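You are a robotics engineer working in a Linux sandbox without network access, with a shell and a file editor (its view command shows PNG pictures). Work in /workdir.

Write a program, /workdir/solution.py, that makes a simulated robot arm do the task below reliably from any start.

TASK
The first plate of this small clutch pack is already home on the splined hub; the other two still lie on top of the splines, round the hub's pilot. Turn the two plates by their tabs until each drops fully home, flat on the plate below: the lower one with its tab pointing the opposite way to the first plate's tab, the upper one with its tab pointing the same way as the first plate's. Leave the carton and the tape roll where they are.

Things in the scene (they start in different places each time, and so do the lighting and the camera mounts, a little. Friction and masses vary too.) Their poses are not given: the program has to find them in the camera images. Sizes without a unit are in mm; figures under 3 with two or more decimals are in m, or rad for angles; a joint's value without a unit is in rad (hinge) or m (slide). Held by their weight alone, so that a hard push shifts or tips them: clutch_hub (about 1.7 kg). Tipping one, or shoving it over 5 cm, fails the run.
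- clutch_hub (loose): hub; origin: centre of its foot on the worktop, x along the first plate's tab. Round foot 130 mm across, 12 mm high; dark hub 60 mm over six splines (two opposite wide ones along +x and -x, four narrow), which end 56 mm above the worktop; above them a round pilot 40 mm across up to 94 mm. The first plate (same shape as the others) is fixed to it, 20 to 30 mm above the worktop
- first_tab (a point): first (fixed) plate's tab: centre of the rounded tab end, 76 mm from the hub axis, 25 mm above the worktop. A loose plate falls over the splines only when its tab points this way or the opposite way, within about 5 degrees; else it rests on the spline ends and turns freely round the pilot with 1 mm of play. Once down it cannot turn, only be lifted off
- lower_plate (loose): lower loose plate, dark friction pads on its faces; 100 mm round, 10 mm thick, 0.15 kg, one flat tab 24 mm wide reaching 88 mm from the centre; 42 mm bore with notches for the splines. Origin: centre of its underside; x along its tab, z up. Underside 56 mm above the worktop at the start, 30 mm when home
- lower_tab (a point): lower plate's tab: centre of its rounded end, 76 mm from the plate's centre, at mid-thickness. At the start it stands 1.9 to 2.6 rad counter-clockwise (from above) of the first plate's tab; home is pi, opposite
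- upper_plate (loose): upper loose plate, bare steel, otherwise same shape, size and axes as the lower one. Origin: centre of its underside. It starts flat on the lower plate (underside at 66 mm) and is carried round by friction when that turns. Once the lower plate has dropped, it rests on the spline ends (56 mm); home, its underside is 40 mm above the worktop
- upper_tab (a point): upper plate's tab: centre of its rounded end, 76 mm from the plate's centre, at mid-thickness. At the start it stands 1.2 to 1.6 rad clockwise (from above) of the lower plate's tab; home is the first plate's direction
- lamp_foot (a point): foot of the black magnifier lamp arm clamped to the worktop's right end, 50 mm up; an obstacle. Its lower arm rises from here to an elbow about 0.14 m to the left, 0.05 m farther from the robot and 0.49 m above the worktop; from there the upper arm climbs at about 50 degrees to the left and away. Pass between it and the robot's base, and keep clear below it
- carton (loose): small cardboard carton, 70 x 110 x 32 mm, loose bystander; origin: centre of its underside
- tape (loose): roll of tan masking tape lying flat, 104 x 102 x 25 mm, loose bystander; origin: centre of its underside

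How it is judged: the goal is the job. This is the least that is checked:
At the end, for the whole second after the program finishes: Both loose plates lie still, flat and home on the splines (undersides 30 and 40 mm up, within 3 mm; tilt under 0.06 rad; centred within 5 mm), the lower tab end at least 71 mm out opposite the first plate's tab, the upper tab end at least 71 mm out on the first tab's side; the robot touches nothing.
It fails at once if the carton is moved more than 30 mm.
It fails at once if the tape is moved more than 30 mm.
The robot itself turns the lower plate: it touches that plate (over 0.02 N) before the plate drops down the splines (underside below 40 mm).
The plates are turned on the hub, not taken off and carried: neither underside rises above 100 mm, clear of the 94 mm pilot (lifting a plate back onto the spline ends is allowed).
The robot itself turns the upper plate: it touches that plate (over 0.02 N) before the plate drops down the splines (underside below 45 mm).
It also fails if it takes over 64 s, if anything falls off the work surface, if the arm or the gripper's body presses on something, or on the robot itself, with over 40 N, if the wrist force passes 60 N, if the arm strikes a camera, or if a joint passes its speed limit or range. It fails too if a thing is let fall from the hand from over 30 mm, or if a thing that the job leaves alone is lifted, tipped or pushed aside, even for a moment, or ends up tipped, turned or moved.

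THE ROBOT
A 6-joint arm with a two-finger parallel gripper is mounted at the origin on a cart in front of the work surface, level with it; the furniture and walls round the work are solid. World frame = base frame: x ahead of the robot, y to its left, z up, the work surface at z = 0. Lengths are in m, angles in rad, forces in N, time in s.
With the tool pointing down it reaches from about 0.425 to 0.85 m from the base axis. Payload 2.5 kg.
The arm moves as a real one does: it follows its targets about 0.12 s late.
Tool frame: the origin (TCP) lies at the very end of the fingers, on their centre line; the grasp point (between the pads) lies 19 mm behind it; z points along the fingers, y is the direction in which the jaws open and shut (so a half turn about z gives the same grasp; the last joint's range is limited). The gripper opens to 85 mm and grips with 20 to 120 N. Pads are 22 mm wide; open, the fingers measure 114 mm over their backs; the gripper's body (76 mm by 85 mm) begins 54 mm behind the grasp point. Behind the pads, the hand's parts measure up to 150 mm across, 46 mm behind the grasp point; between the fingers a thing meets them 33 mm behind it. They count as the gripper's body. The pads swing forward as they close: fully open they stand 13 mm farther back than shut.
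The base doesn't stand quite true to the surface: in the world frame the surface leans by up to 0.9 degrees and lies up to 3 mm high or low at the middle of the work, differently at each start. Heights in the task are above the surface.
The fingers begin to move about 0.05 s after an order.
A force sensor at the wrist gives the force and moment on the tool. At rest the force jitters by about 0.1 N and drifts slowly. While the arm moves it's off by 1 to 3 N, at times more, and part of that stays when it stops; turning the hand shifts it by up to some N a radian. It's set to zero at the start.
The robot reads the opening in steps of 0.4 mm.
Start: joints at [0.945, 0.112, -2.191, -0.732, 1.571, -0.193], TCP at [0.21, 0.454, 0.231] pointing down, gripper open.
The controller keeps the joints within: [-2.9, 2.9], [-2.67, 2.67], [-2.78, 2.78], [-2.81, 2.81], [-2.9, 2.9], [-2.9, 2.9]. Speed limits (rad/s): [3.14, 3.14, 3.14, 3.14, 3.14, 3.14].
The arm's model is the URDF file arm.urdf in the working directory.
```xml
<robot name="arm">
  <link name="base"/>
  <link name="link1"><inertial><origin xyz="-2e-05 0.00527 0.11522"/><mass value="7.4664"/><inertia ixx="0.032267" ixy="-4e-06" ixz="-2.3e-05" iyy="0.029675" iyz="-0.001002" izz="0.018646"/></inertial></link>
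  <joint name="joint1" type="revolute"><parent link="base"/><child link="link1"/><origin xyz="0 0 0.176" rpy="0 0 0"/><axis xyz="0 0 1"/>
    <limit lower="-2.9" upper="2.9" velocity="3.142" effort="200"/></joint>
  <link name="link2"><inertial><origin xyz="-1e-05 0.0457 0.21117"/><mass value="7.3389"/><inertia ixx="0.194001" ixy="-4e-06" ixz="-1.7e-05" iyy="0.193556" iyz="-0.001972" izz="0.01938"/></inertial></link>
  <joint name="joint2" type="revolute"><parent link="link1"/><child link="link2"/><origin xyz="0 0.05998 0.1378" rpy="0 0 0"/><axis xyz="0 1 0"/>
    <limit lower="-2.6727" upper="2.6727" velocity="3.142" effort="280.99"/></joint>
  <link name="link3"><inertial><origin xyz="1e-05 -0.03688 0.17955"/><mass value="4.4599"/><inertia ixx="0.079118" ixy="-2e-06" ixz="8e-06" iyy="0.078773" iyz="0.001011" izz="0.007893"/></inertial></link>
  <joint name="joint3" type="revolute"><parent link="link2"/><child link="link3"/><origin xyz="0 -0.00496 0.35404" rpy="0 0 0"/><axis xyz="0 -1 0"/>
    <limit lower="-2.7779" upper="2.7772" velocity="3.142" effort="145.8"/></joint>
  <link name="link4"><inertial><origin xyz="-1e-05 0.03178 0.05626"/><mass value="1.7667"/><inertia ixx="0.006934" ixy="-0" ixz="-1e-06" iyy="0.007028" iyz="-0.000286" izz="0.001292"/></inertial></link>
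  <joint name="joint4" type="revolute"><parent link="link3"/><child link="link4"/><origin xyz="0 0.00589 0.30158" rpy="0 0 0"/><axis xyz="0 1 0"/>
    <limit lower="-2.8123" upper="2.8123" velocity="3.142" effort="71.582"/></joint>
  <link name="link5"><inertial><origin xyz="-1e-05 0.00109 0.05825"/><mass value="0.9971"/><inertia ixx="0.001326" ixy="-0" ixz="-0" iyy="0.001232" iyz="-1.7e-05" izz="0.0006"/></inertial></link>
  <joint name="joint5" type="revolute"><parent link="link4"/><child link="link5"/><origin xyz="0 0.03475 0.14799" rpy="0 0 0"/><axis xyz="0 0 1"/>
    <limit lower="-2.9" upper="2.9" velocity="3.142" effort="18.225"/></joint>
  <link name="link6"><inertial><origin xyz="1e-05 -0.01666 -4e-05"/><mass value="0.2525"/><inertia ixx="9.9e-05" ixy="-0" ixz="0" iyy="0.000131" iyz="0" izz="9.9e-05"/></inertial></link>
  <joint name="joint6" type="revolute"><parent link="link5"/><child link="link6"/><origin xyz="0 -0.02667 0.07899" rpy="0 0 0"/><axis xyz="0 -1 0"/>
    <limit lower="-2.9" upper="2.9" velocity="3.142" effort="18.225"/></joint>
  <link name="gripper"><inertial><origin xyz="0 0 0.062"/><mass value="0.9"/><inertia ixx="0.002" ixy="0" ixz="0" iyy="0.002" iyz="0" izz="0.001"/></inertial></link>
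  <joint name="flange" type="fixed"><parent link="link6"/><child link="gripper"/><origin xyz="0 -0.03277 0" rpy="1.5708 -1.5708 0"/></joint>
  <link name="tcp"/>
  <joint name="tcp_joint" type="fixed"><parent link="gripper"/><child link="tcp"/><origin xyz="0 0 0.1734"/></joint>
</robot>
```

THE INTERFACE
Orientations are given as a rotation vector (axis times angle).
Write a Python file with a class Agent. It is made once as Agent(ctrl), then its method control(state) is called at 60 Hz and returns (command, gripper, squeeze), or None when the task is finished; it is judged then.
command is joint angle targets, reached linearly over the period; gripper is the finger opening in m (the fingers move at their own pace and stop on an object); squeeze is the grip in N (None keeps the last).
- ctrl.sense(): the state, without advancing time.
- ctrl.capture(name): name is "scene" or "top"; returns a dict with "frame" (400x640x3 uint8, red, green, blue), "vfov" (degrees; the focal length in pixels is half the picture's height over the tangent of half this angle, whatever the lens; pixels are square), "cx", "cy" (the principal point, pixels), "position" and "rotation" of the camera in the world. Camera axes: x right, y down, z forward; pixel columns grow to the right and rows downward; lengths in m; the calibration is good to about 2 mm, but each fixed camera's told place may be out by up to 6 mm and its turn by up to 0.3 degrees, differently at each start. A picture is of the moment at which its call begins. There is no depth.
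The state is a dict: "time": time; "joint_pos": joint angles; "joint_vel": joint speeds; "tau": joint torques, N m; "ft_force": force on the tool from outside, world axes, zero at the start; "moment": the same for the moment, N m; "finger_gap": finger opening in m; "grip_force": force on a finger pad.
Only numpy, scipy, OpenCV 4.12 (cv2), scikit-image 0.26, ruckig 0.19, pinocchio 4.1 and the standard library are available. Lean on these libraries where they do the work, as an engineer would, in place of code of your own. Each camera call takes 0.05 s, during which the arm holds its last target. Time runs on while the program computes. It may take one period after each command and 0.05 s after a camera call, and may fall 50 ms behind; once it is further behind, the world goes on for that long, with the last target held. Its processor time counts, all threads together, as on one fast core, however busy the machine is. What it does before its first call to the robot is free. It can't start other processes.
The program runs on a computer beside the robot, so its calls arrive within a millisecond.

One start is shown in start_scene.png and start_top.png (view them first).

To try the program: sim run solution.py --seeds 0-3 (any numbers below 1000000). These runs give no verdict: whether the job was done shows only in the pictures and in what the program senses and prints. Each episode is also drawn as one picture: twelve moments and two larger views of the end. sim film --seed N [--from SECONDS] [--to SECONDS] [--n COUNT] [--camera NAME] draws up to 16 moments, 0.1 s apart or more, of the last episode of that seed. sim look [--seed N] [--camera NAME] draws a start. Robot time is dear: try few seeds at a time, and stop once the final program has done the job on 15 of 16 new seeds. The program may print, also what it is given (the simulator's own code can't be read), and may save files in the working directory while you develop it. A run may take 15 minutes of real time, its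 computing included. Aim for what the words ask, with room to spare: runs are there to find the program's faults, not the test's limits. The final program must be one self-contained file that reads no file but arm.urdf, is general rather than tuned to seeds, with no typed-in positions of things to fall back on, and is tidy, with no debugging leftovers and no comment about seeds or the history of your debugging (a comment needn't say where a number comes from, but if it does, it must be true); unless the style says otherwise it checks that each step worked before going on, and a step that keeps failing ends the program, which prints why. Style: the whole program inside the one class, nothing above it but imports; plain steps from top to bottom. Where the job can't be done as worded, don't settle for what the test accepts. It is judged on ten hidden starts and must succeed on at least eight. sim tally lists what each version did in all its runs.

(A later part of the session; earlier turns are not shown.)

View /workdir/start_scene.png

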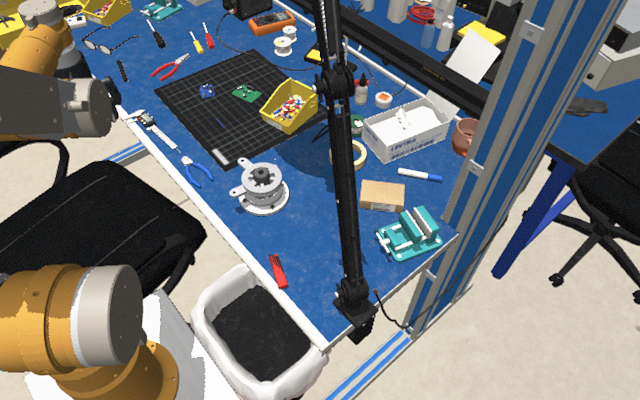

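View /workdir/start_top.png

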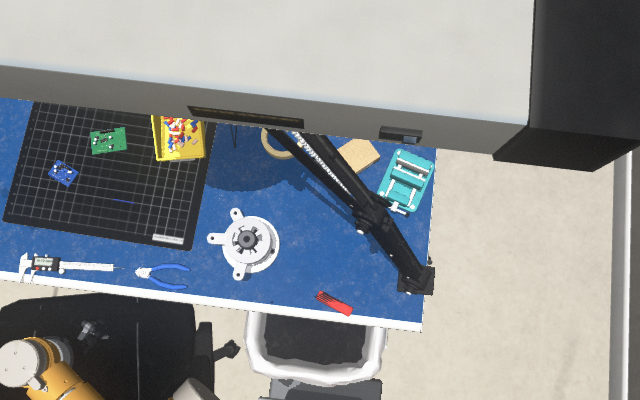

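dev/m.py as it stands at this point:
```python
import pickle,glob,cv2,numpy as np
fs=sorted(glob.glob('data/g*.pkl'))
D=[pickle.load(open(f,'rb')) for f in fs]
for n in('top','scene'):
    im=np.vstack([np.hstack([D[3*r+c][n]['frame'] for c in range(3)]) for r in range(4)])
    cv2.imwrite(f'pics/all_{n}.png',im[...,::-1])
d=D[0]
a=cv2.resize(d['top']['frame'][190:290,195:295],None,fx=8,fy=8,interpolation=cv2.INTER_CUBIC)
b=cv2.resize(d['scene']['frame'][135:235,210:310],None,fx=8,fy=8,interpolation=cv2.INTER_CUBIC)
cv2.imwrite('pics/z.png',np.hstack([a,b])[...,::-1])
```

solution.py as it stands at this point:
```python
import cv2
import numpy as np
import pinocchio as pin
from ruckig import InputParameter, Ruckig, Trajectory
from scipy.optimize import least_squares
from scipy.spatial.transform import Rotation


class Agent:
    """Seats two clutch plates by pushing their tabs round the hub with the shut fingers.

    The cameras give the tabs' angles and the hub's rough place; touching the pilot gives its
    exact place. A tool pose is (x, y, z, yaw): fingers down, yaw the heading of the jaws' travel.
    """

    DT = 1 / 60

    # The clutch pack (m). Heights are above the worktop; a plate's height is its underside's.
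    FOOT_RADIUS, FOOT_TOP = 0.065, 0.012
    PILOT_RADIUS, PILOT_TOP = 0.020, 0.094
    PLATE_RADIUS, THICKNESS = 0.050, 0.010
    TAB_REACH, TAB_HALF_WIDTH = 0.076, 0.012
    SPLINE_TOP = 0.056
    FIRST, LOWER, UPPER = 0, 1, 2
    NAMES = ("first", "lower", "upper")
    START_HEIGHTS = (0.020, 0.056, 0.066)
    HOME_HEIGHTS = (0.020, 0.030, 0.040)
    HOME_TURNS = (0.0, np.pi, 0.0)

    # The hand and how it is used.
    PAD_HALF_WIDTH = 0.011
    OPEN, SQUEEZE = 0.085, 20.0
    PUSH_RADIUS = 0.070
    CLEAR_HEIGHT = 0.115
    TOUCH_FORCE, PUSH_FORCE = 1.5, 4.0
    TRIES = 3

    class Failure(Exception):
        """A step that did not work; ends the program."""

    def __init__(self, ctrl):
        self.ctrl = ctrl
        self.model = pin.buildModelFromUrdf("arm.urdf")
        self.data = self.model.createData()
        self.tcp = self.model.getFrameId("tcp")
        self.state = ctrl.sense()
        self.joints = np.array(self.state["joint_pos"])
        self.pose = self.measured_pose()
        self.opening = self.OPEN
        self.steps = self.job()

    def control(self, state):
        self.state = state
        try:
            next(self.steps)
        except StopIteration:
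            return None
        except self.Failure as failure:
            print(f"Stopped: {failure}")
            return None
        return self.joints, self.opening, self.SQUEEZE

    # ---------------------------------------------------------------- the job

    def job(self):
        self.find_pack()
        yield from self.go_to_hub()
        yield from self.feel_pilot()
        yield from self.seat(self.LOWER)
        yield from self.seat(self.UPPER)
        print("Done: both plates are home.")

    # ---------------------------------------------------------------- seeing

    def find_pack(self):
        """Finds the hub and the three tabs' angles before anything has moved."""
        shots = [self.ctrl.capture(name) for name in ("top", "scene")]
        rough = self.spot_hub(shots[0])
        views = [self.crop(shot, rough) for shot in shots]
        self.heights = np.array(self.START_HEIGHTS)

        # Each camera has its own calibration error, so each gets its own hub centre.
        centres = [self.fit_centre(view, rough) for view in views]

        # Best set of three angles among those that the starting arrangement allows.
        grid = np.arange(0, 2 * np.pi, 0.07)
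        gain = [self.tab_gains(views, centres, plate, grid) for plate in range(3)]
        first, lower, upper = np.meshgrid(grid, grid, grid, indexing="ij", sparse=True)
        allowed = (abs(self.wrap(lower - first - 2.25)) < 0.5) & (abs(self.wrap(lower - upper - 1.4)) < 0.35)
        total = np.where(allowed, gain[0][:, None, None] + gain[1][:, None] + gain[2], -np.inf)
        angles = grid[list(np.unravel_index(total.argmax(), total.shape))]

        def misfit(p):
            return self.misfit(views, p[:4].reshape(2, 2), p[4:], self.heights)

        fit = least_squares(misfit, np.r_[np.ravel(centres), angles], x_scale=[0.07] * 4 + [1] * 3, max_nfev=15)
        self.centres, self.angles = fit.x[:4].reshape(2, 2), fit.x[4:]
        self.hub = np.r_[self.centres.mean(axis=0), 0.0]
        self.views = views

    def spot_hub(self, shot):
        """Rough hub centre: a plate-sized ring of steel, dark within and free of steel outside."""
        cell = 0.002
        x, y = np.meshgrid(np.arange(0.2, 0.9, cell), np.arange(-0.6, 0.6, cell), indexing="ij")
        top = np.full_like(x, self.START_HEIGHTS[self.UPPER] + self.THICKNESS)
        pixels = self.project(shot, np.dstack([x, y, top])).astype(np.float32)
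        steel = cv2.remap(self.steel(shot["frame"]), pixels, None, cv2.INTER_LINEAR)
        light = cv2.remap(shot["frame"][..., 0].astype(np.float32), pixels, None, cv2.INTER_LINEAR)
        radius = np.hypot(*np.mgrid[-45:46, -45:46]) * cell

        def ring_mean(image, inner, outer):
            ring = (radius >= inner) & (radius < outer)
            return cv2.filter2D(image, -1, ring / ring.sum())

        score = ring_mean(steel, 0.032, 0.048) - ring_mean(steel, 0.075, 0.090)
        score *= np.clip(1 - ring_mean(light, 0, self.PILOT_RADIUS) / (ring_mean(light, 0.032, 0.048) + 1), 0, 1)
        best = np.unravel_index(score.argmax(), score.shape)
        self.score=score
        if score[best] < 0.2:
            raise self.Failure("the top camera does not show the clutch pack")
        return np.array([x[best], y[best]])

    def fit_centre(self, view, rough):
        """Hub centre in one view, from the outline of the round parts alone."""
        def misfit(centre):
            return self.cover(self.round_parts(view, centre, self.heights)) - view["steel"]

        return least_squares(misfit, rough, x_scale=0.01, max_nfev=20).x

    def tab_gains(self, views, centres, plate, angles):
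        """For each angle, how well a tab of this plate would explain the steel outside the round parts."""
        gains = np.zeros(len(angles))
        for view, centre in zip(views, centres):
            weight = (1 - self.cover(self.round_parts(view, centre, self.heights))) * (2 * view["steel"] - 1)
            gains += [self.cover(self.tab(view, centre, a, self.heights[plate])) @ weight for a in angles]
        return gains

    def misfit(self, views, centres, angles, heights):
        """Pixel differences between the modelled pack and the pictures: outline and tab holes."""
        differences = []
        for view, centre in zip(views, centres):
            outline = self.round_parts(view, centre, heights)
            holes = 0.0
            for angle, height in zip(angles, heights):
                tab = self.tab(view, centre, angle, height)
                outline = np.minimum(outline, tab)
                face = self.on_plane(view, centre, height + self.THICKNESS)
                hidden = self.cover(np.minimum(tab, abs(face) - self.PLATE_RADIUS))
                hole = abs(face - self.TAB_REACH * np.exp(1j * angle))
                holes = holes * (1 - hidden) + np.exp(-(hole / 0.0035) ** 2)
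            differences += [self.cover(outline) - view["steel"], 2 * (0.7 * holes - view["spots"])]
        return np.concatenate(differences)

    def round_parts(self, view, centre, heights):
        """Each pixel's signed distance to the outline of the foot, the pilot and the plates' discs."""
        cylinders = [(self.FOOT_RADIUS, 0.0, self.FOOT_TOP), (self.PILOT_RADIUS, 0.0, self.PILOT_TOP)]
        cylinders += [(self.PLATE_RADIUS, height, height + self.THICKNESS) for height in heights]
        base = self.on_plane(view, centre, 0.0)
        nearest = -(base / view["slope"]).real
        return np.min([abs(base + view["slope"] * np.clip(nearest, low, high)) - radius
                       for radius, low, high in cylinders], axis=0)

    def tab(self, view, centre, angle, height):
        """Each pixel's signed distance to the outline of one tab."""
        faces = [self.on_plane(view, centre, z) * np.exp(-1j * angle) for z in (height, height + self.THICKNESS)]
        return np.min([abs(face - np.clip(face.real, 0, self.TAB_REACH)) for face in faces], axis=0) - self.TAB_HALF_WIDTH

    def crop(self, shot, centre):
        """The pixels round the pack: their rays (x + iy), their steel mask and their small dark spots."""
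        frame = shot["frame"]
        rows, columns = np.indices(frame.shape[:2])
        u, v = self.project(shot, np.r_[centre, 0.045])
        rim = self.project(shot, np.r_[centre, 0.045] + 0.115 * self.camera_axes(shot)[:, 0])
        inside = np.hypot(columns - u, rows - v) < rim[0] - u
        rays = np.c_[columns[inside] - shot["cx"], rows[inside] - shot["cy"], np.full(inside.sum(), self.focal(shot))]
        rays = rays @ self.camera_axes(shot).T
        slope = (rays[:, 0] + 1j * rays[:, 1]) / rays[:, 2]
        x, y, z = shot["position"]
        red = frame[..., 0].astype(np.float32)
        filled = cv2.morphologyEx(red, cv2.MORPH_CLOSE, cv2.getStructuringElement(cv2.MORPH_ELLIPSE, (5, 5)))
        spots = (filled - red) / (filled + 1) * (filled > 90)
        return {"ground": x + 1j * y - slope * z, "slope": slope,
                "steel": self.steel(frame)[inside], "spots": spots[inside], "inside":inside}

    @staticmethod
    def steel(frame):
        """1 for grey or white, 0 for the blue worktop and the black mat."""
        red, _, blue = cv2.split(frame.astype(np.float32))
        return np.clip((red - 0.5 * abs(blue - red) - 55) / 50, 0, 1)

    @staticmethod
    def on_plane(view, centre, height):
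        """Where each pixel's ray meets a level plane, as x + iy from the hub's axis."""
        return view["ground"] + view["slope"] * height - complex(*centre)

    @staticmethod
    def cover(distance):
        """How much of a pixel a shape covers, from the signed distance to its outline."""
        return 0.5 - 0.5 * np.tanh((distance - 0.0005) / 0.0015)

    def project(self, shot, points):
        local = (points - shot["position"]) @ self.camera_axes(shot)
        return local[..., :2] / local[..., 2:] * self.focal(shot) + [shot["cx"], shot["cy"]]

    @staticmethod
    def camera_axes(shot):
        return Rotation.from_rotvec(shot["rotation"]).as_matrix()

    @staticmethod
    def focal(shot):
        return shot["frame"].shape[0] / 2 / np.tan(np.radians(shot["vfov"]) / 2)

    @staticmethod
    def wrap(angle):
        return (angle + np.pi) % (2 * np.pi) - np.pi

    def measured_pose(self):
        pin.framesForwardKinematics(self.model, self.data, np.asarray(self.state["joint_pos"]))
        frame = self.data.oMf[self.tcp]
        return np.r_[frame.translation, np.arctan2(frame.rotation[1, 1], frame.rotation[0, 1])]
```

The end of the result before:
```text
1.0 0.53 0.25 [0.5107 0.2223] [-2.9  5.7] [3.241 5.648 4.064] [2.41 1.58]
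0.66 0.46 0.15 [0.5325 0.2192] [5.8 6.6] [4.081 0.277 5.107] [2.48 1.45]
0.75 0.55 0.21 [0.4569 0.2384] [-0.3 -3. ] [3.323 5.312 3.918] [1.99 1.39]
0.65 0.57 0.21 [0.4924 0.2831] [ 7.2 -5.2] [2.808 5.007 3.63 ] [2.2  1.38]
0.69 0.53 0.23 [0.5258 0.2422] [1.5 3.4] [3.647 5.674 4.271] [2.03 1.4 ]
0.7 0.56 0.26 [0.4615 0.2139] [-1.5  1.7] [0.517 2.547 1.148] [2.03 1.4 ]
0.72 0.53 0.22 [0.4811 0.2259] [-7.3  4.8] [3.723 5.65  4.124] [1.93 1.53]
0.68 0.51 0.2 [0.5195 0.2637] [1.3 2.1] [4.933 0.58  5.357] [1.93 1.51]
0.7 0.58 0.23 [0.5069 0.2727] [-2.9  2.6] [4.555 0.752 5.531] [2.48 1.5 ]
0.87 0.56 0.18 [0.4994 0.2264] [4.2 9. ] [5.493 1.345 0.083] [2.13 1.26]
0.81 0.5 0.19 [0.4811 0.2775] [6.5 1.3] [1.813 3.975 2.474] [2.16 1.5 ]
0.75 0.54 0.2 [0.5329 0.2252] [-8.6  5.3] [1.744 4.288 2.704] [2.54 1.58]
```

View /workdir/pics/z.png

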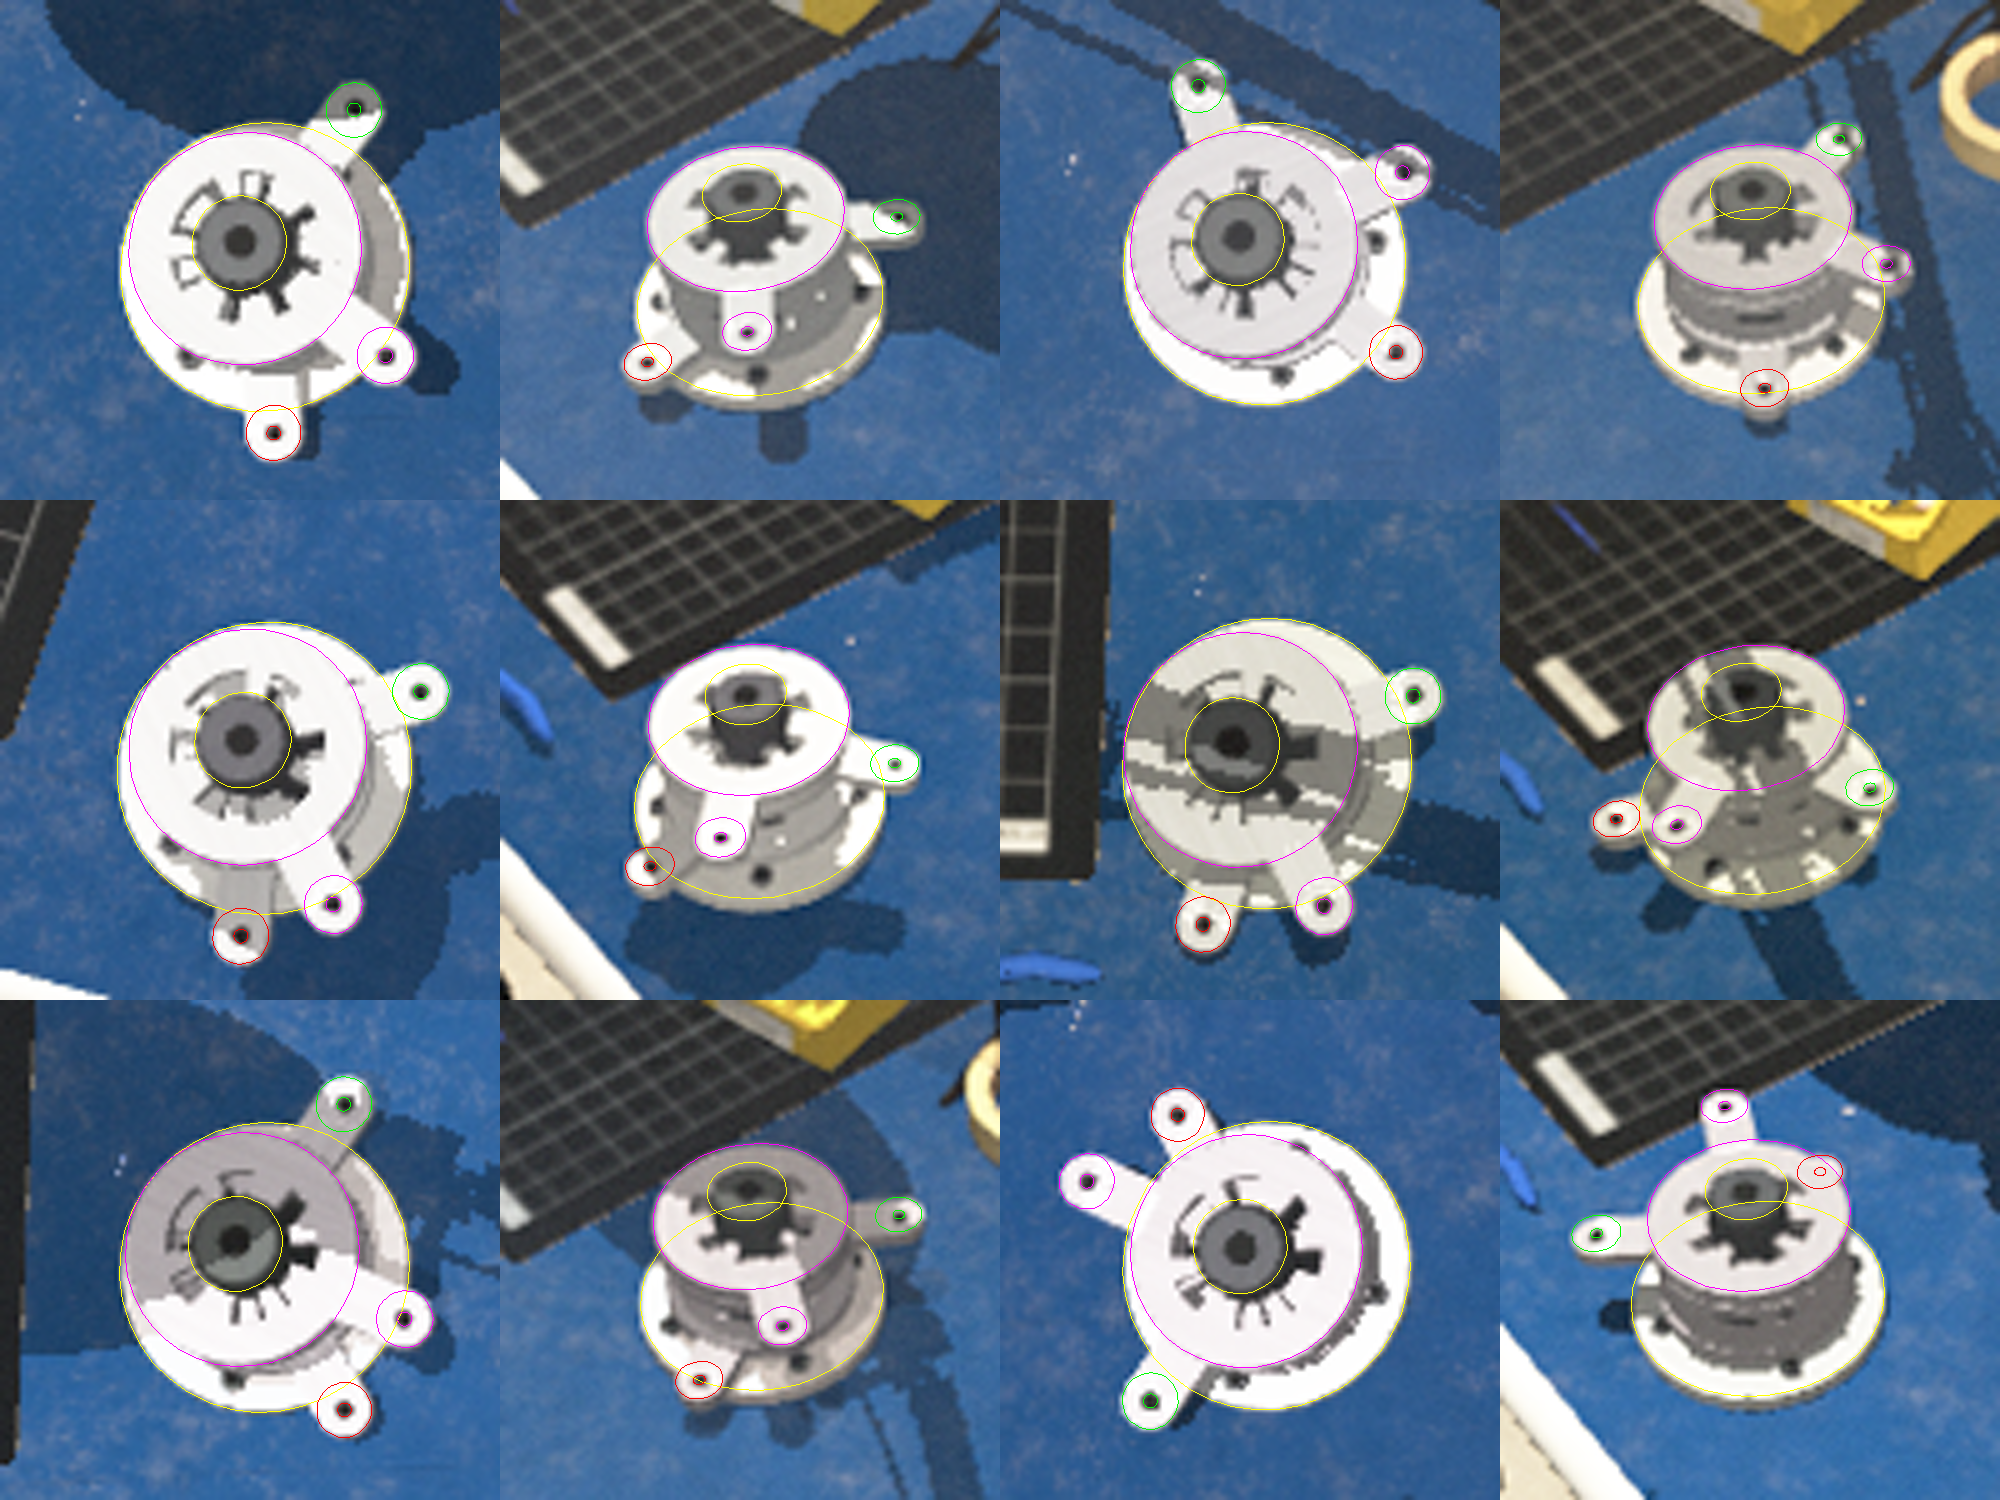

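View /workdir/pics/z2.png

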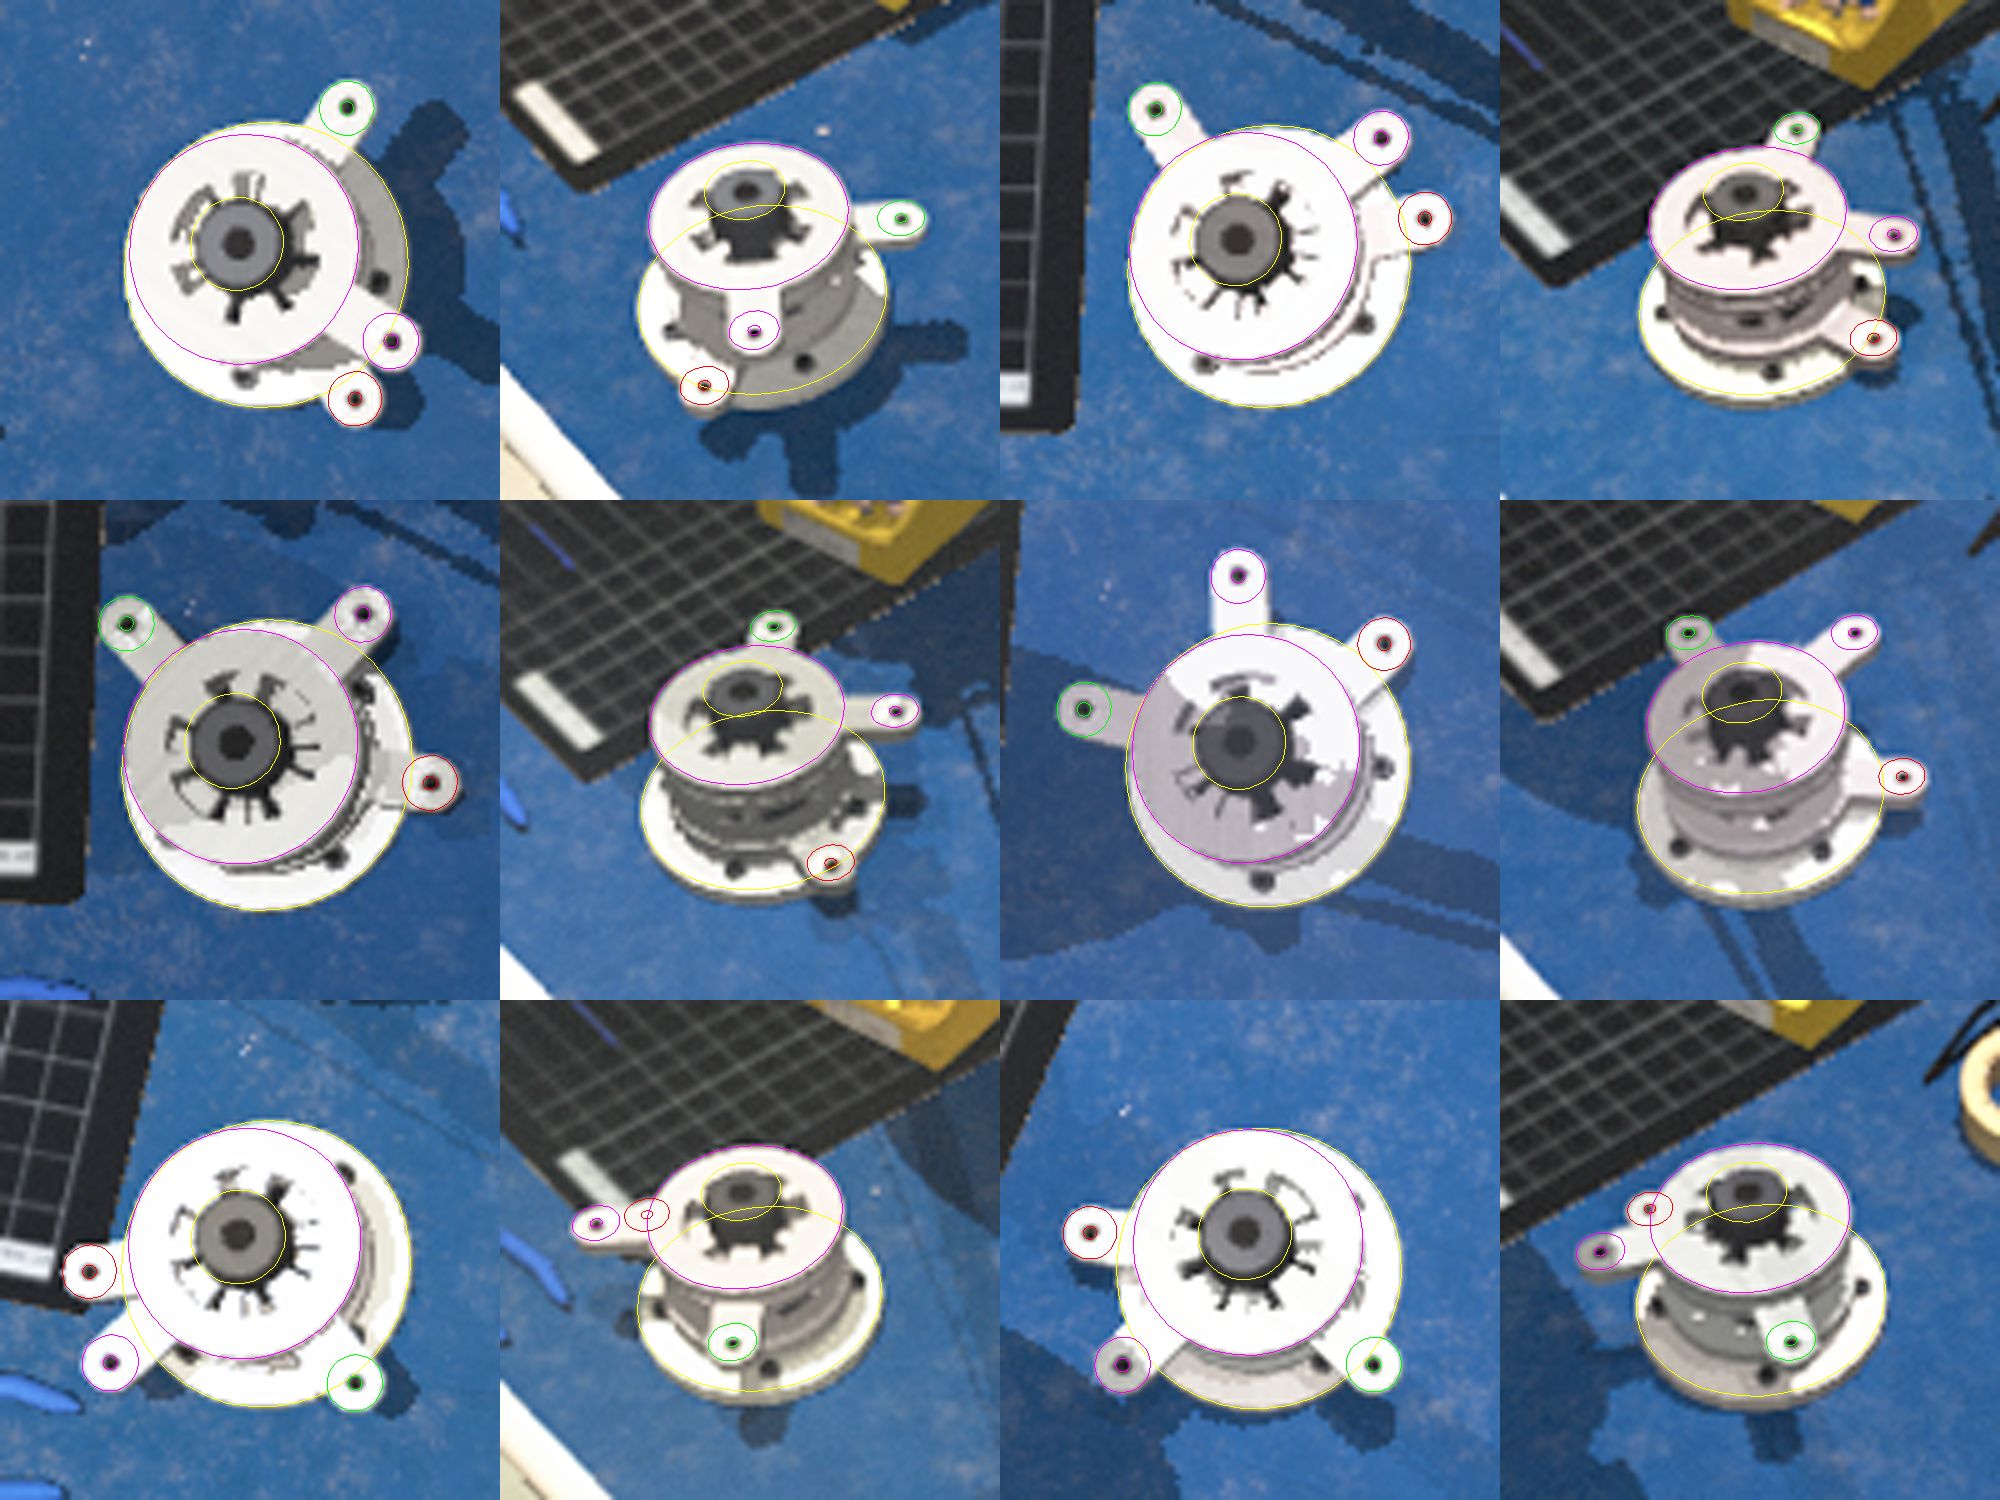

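```bash
cd /workdir; python - <<'E'
s=open('solution.py').read()
a=s.index("    # ---------------------------------------------------------------- the job")
b=s.index("    # ---------------------------------------------------------------- seeing")
job='''    # ---------------------------------------------------------------- the job

    def job(self):
        self.find_pack()
        yield from self.feel_pilot_top()
        yield from self.feel_pilot_sides()
        yield from self.seat(self.LOWER)
        yield from self.seat(self.UPPER)
        print("Done: both plates are home.")

    def feel_pilot_top(self):
        """Finds the worktop's height under the hub by touching the pilot's top."""
        self.opening = 0.0
        yaw = self.easy_yaw(0.0)
        yield from self.move(self.at(0, self.CLEAR_HEIGHT + 0.04, yaw))
        yield from self.move(self.at(0, self.PILOT_TOP + 0.010, yaw), speed=0.15)
        yield from self.wait(0.3)
        contact = yield from self.move(self.at(0, self.PILOT_TOP - 0.010, yaw), speed=0.008, limit=self.TOUCH_FORCE)
        if contact is None:
            raise self.Failure("the fingers did not meet the pilot's top")
        self.hub[2] = contact[2] - self.PILOT_TOP
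        yield from self.move(self.at(0, self.PILOT_TOP + 0.008, yaw))

    def feel_pilot_sides(self):
        """Finds the hub's axis: along x, then y, the jaws close on the pilot until one pad touches."""
        for yaw in (self.easy_yaw(0.0), self.easy_yaw(np.pi / 2)):
            across = np.array([np.cos(yaw), np.sin(yaw), 0.0])
            self.opening = 0.070
            yield from self.move(self.at(0, self.PILOT_TOP + 0.008, yaw))
            yield from self.wait_for_fingers()
            if (yield from self.move(self.at(0, self.PILOT_TOP - 0.014, yaw), speed=0.06, limit=6.0)) is not None:
                raise self.Failure("the open fingers do not fit round the pilot")
            yield from self.wait(0.3)
            rest = self.force()
            while abs(push := (self.force() - rest) @ across) < 0.8 and self.state["grip_force"] < 0.8:
                self.opening -= 0.016 * self.DT
                if self.opening < 2 * self.PILOT_RADIUS - 0.006:
                    raise self.Failure("the jaws closed without meeting the pilot")
                yield
            slack = self.state["finger_gap"] / 2 - self.PILOT_RADIUS
            print('side', slack, push, self.state["grip_force"], self.measured_pose()[:3] - self.hub)
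            self.hub += across * ((self.measured_pose()[:3] - self.hub) @ across + np.sign(push) * slack)
            self.opening = 0.070
            yield from self.wait_for_fingers()
        yield from self.move(self.at(0, self.CLEAR_HEIGHT, yaw))
        self.opening = 0.0
        yield from self.wait_for_fingers()

    def seat(self, plate):
        """Turns one plate to its home angle, until the cameras show that it has dropped."""
        for attempt in range(self.TRIES):
            yield from self.turn(plate)
            yield from self.move(self.viewing_pose)
            yield from self.wait(0.2)
            self.look_again(plate)
            print(self.state['time'], self.heights, self.wrap(self.angles-self.angles[0]), self.centres)
            if self.is_home(plate):
                return
        raise self.Failure(f"the {self.NAMES[plate]} plate did not drop home in {self.TRIES} tries")

    def turn(self, plate):
        """Lowers the shut fingers behind the plate's tab and pushes it round to its home angle."""
        start = self.angles[plate]
        sweep = self.wrap(self.angles[self.FIRST] + self.HOME_TURNS[plate] - start)
        way = np.sign(sweep)
        home = start + sweep
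        behind = start - way * 0.15
        yaw_offset = self.easy_yaw((behind + home) / 2) - (behind + home) / 2

        def beside_tab(angle, height=self.PUSH_HEIGHT):
            offset = self.PUSH_RADIUS - 1j * way * (self.TAB_HALF_WIDTH + self.PAD_HALF_WIDTH)
            return self.at(offset * np.exp(1j * angle), height, angle + yaw_offset)

        yield from self.move(beside_tab(behind, self.CLEAR_HEIGHT))
        yield from self.wait(0.2)
        if (yield from self.move(beside_tab(behind), speed=0.06, limit=6.0)) is not None:
            raise self.Failure(f"the fingers met something on the way down beside the {self.NAMES[plate]} tab")
        yield from self.wait(0.2)
        near = home - way * 0.16
        print(self.state['time'],(yield from self.follow(beside_tab, behind, near, 0.6, 1.5, self.PUSH_FORCE)))
        print(self.state['time'],(yield from self.follow(beside_tab, near, home, 0.12, 1.5, self.PUSH_FORCE)))
        yield from self.wait(0.4)
        yield from self.follow(beside_tab, home, home - way * 0.1, 0.6, 1.5)
        yield from self.move(beside_tab(home - way * 0.1, self.CLEAR_HEIGHT + 0.03))

    def is_home(self, plate):
        turn = self.wrap(self.angles[plate] - self.angles[self.FIRST] - self.HOME_TURNS[plate])
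        return abs(self.heights[plate] - self.HOME_HEIGHTS[plate]) < 0.004 and abs(turn) < 0.15

    # ---------------------------------------------------------------- moving

    def at(self, offset, height, yaw):
        """Tool pose at an offset (x + iy) from the hub's axis and a height above the worktop."""
        return np.r_[self.hub + [offset.real, offset.imag, height], yaw]

    def easy_yaw(self, yaw):
        """This yaw or its half turn, whichever keeps the last joint nearer the middle of its range."""
        middle = np.arctan2(self.hub[1], self.hub[0]) - np.pi / 2
        return middle + self.wrap(2 * (yaw - middle)) / 2

    def move(self, goal, speed=0.4, limit=np.inf):
        """Moves the tool in a straight line; see follow."""
        start = self.pose
        length = max(np.linalg.norm((goal - start)[:3]), 0.22 * abs(goal[3] - start[3]), 1e-6)
        return (yield from self.follow(lambda s: start + (goal - start) * s / length, 0.0, length, speed, 1.0, limit))

    def follow(self, path, start, end, speed, acceleration, limit=np.inf):
        """Moves the tool along path(s) from s = start to end.

        If the wrist force changes by more than limit, it stops there and returns the tool's pose.
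        """
        request, profile = InputParameter(1), Trajectory(1)
        request.current_position, request.target_position = [start], [end]
        request.max_velocity, request.max_acceleration = [speed], [acceleration]
        request.max_jerk = [8 * acceleration]
        Ruckig(1).calculate(request, profile)
        rest = self.force()
        for time in np.arange(self.DT, profile.duration + self.DT, self.DT):
            self.aim(path(profile.at_time(min(time, profile.duration))[0][0]))
            yield
            if np.linalg.norm(self.force() - rest) > limit:
                contact = self.measured_pose()
                self.aim(contact)
                return contact
        return None

    def wait(self, seconds):
        for _ in range(round(seconds / self.DT)):
            yield

    def wait_for_fingers(self):
        for _ in range(round(2.0 / self.DT)):
            if abs(self.state["finger_gap"] - self.opening) < 0.003:
                return
            yield
        raise self.Failure("the fingers did not reach their ordered opening")

    def aim(self, pose):
        """Sets the joint targets for a tool pose, by Newton steps from the last targets."""
        cos, sin = np.cos(pose[3]), np.sin(pose[3])
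        axes = np.array([[-sin, cos, 0], [cos, sin, 0], [0, 0, -1]])
        joints = self.joints
        for _ in range(3):
            pin.framesForwardKinematics(self.model, self.data, joints)
            frame = self.data.oMf[self.tcp]
            error = np.r_[pose[:3] - frame.translation, pin.log3(axes @ frame.rotation.T)]
            jacobian = pin.computeFrameJacobian(self.model, self.data, joints, self.tcp, pin.LOCAL_WORLD_ALIGNED)
            joints = joints + np.linalg.solve(jacobian, error)
        if np.any(joints < self.model.lowerPositionLimit + 0.02) or np.any(joints > self.model.upperPositionLimit - 0.02):
            raise self.Failure("the next move is outside the joints' range")
        self.joints, self.pose = joints, pose

    def measured_pose(self):
        pin.framesForwardKinematics(self.model, self.data, np.asarray(self.state["joint_pos"]))
        frame = self.data.oMf[self.tcp]
        yaw = np.arctan2(frame.rotation[1, 1], frame.rotation[0, 1])
        return np.r_[frame.translation, self.pose[3] + self.wrap(yaw - self.pose[3])]

    def force(self):
        return np.array(self.state["ft_force"])

'''
s=s[:a]+job+s[b:]
s=s[:s.rindex("\n    def measured_pose")]
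s=s.replace("        self.pose = self.measured_pose()\n","        self.pose = np.zeros(4)\n        self.pose = self.viewing_pose = self.measured_pose()\n")
s=s.replace("PUSH_RADIUS = 0.070","PUSH_RADIUS, PUSH_HEIGHT = 0.070, 0.056")
s=s.replace('''    def spot_hub(''','''    def look_again(self, plate):
        """Measures the pack anew after a push: the hub's place, the tabs' angles, the plates' heights."""
        shots = [self.ctrl.capture(name) for name in ("top", "scene")]
        views = [self.crop(shot, centre) for shot, centre in zip(shots, self.centres)]
        self.shots=shots
        angles = self.angles.copy()
        grid = np.arange(0, 2 * np.pi, 0.07)
        home = angles[self.FIRST] + self.HOME_TURNS[plate]
        if plate == self.LOWER:
            angles[self.UPPER] += self.wrap(home - angles[plate])
            stacks = [self.START_HEIGHTS, (*self.HOME_HEIGHTS[:2], self.SPLINE_TOP)]
        else:
            stacks = [(*self.HOME_HEIGHTS[:2], self.SPLINE_TOP), self.HOME_HEIGHTS]
        angles[plate] = home

        def misfit(p):
            return self.misfit(views, self.centres + p[:2], p[2:5], np.r_[self.HOME_HEIGHTS[0], p[5:]])

        fits = [least_squares(misfit, np.r_[0, 0, angles, stack[1:]], x_scale=[0.07] * 2 + [1] * 3 + [0.1] * 2, max_nfev=12)
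                for stack in stacks]
        print([(f.cost, f.x.round(4)) for f in fits])
        p = min(fits, key=lambda fit: fit.cost).x
        self.centres = self.centres + p[:2]
        self.hub[:2] += p[:2]
        self.angles, self.heights[1:] = p[2:5], p[5:]

    def spot_hub(''')
open('solution.py','w').write(s)
E
cat > dev/mk.py <<'E'
import sys
s=open('solution.py').read().replace('class Agent:','class Base:')
s+='''
import pickle,os,time
class Agent(Base):
    def __init__(s,ctrl):
        s.log=[];s.pics=[]
        class W:
            def sense(_): return ctrl.sense()
            def capture(_,n):
                c=ctrl.capture(n);s.pics.append(c);return c
        super().__init__(W())
%s
    def control(s,st):
        r=super().control(st)
        s.log.append(np.r_[st['time'],s.pose,s.measured_pose(),st['ft_force'],st['finger_gap'],s.opening,st['grip_force'],st['joint_pos'],s.joints])
        if r is None:
            n='/workdir/runs/%%d_%%d.pkl'%%(time.time(),os.getpid());print(n)
            pickle.dump(dict(log=np.array(s.log),pics=s.pics,hub=getattr(s,'hub',None),fit=[getattr(s,k,None) for k in('centres','angles','heights')]),open(n,'wb'))
        return r
'''%(open(sys.argv[1]).read() if len(sys.argv)>1 else '')
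open('dev/logged.py','w').write(s)
E
cat > dev/plot.py <<'E'
import pickle,sys,glob,numpy as np,cv2
f=sys.argv[1] if len(sys.argv)>1 and sys.argv[1]!='-' else sorted(glob.glob('runs/*.pkl'))[-1]
d=pickle.load(open(f,'rb'));L=d['log']
if len(sys.argv)>2: L=L[(L[:,0]>float(sys.argv[2]))&(L[:,0]<float(sys.argv[3]))]
t=L[:,0];W=1800;H=280
def panel(Y,name,lim=None):
    im=np.full((H,W,3),255,np.uint8);lo,hi=lim or (Y.min(),Y.max())
    for k in np.arange(np.ceil(t[0]),t[-1]):
        x=int((k-t[0])/(t[-1]-t[0])*W);cv2.line(im,(x,0),(x,H),(220,)*3);cv2.putText(im,'%d'%k,(x,H-4),0,.4,(0,0,0))
    for v in np.linspace(lo,hi,9):
        y=int(H-1-(v-lo)/(hi-lo)*(H-1));cv2.line(im,(0,y),(W,y),(220,)*3);cv2.putText(im,'%.1f'%v,(0,y+10),0,.4,(0,0,0))
    for y,c in zip(Y.T,[(0,0,255),(0,160,0),(255,0,0)]):
        cv2.polylines(im,[np.c_[(t-t[0])/(t[-1]-t[0])*W,H-1-(y-lo)/(hi-lo)*(H-1)].astype(np.int32)],False,c)
    cv2.putText(im,name,(60,20),0,.6,(0,0,0));return im
cmd=np.c_[[np.interp(t-.12,t,L[:,i]) for i in(1,2,3)]].T
cv2.imwrite('pics/z.png',np.vstack([panel((L[:,5:8]-d['hub'])*1e3,'pos',(-120,120)),panel((L[:,5:8]-cmd)*1e3,'err',(-4,4)),panel(L[:,9:12],'F',(-8,8)),panel(L[:,12:15]*[1e3,1e3,1],'gap')]))
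E
mkdir -p runs; python dev/mk.py; sim run dev/logged.py --seeds 0-0; python dev/plot.py; ls pics
```

View /workdir/pics/z.png

```text
seed 0: ran (36.48 s, 1.77 s of it while the program computed)
  peaks (forces smoothed over 0.04 s; joint_speed as a share of its limit): {'wrist_N': 9.47, 'joint_speed': 0.58}
  printed:
    side 0.003040000000000001 -2.016434592779635 0.9832819305665907 [-9.52593358e-05  2.14442490e-05  7.98906683e-02]
    side 0.0032200000000000006 0.9572035920760565 0.4474477327312343 [ 2.11877691e-05 -3.03581410e-04  7.99199193e-02]
    15.3 None
    17.0333 None
    [(np.float64(457.2350713998392), array([ 1.0000e-04, -1.0000e-04,  3.2390e+00,  6.4040e+00,  4.7384e+00,
            3.0600e-02,  5.7100e-02])), (np.float64(457.23502388137683), array([ 1.0000e-04, -1.0000e-04,  3.2390e+00,  6.4040e+00,  4.7384e+00,
            3.0600e-02,  5.7100e-02]))]
    22.2667 [0.02       0.03059183 0.05708608] [ 0.         -3.11812803  1.49944516] [[0.5108194  0.22215643]
     [0.50790168 0.22782454]]
    26.225 None
    29.2417 None
    [(np.float64(414.71365423681794), array([-3.0000e-04,  2.0000e-04,  3.2419e+00,  6.3999e+00,  3.2718e+00,
            3.0700e-02,  4.0500e-02])), (np.float64(414.7134790516652), array([-3.0000e-04,  2.0000e-04,  3.2420e+00,  6.3999e+00,  3.2717e+00,
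            3.0700e-02,  4.0500e-02]))]
    34.725 [0.02       0.03069823 0.04048298] [ 0.         -3.12530269  0.02975162] [[0.51056239 0.22231441]
     [0.50764467 0.22798252]]
    Done: both plates are home.
    /workdir/runs/1799219618_1173.pkl
seed 0 drawn, picture: /workdir/pics/film_13_0.png
1 run
all_scene.png
all_top.png
film_13_0.png
look_1.png
z.png
z2.png
```

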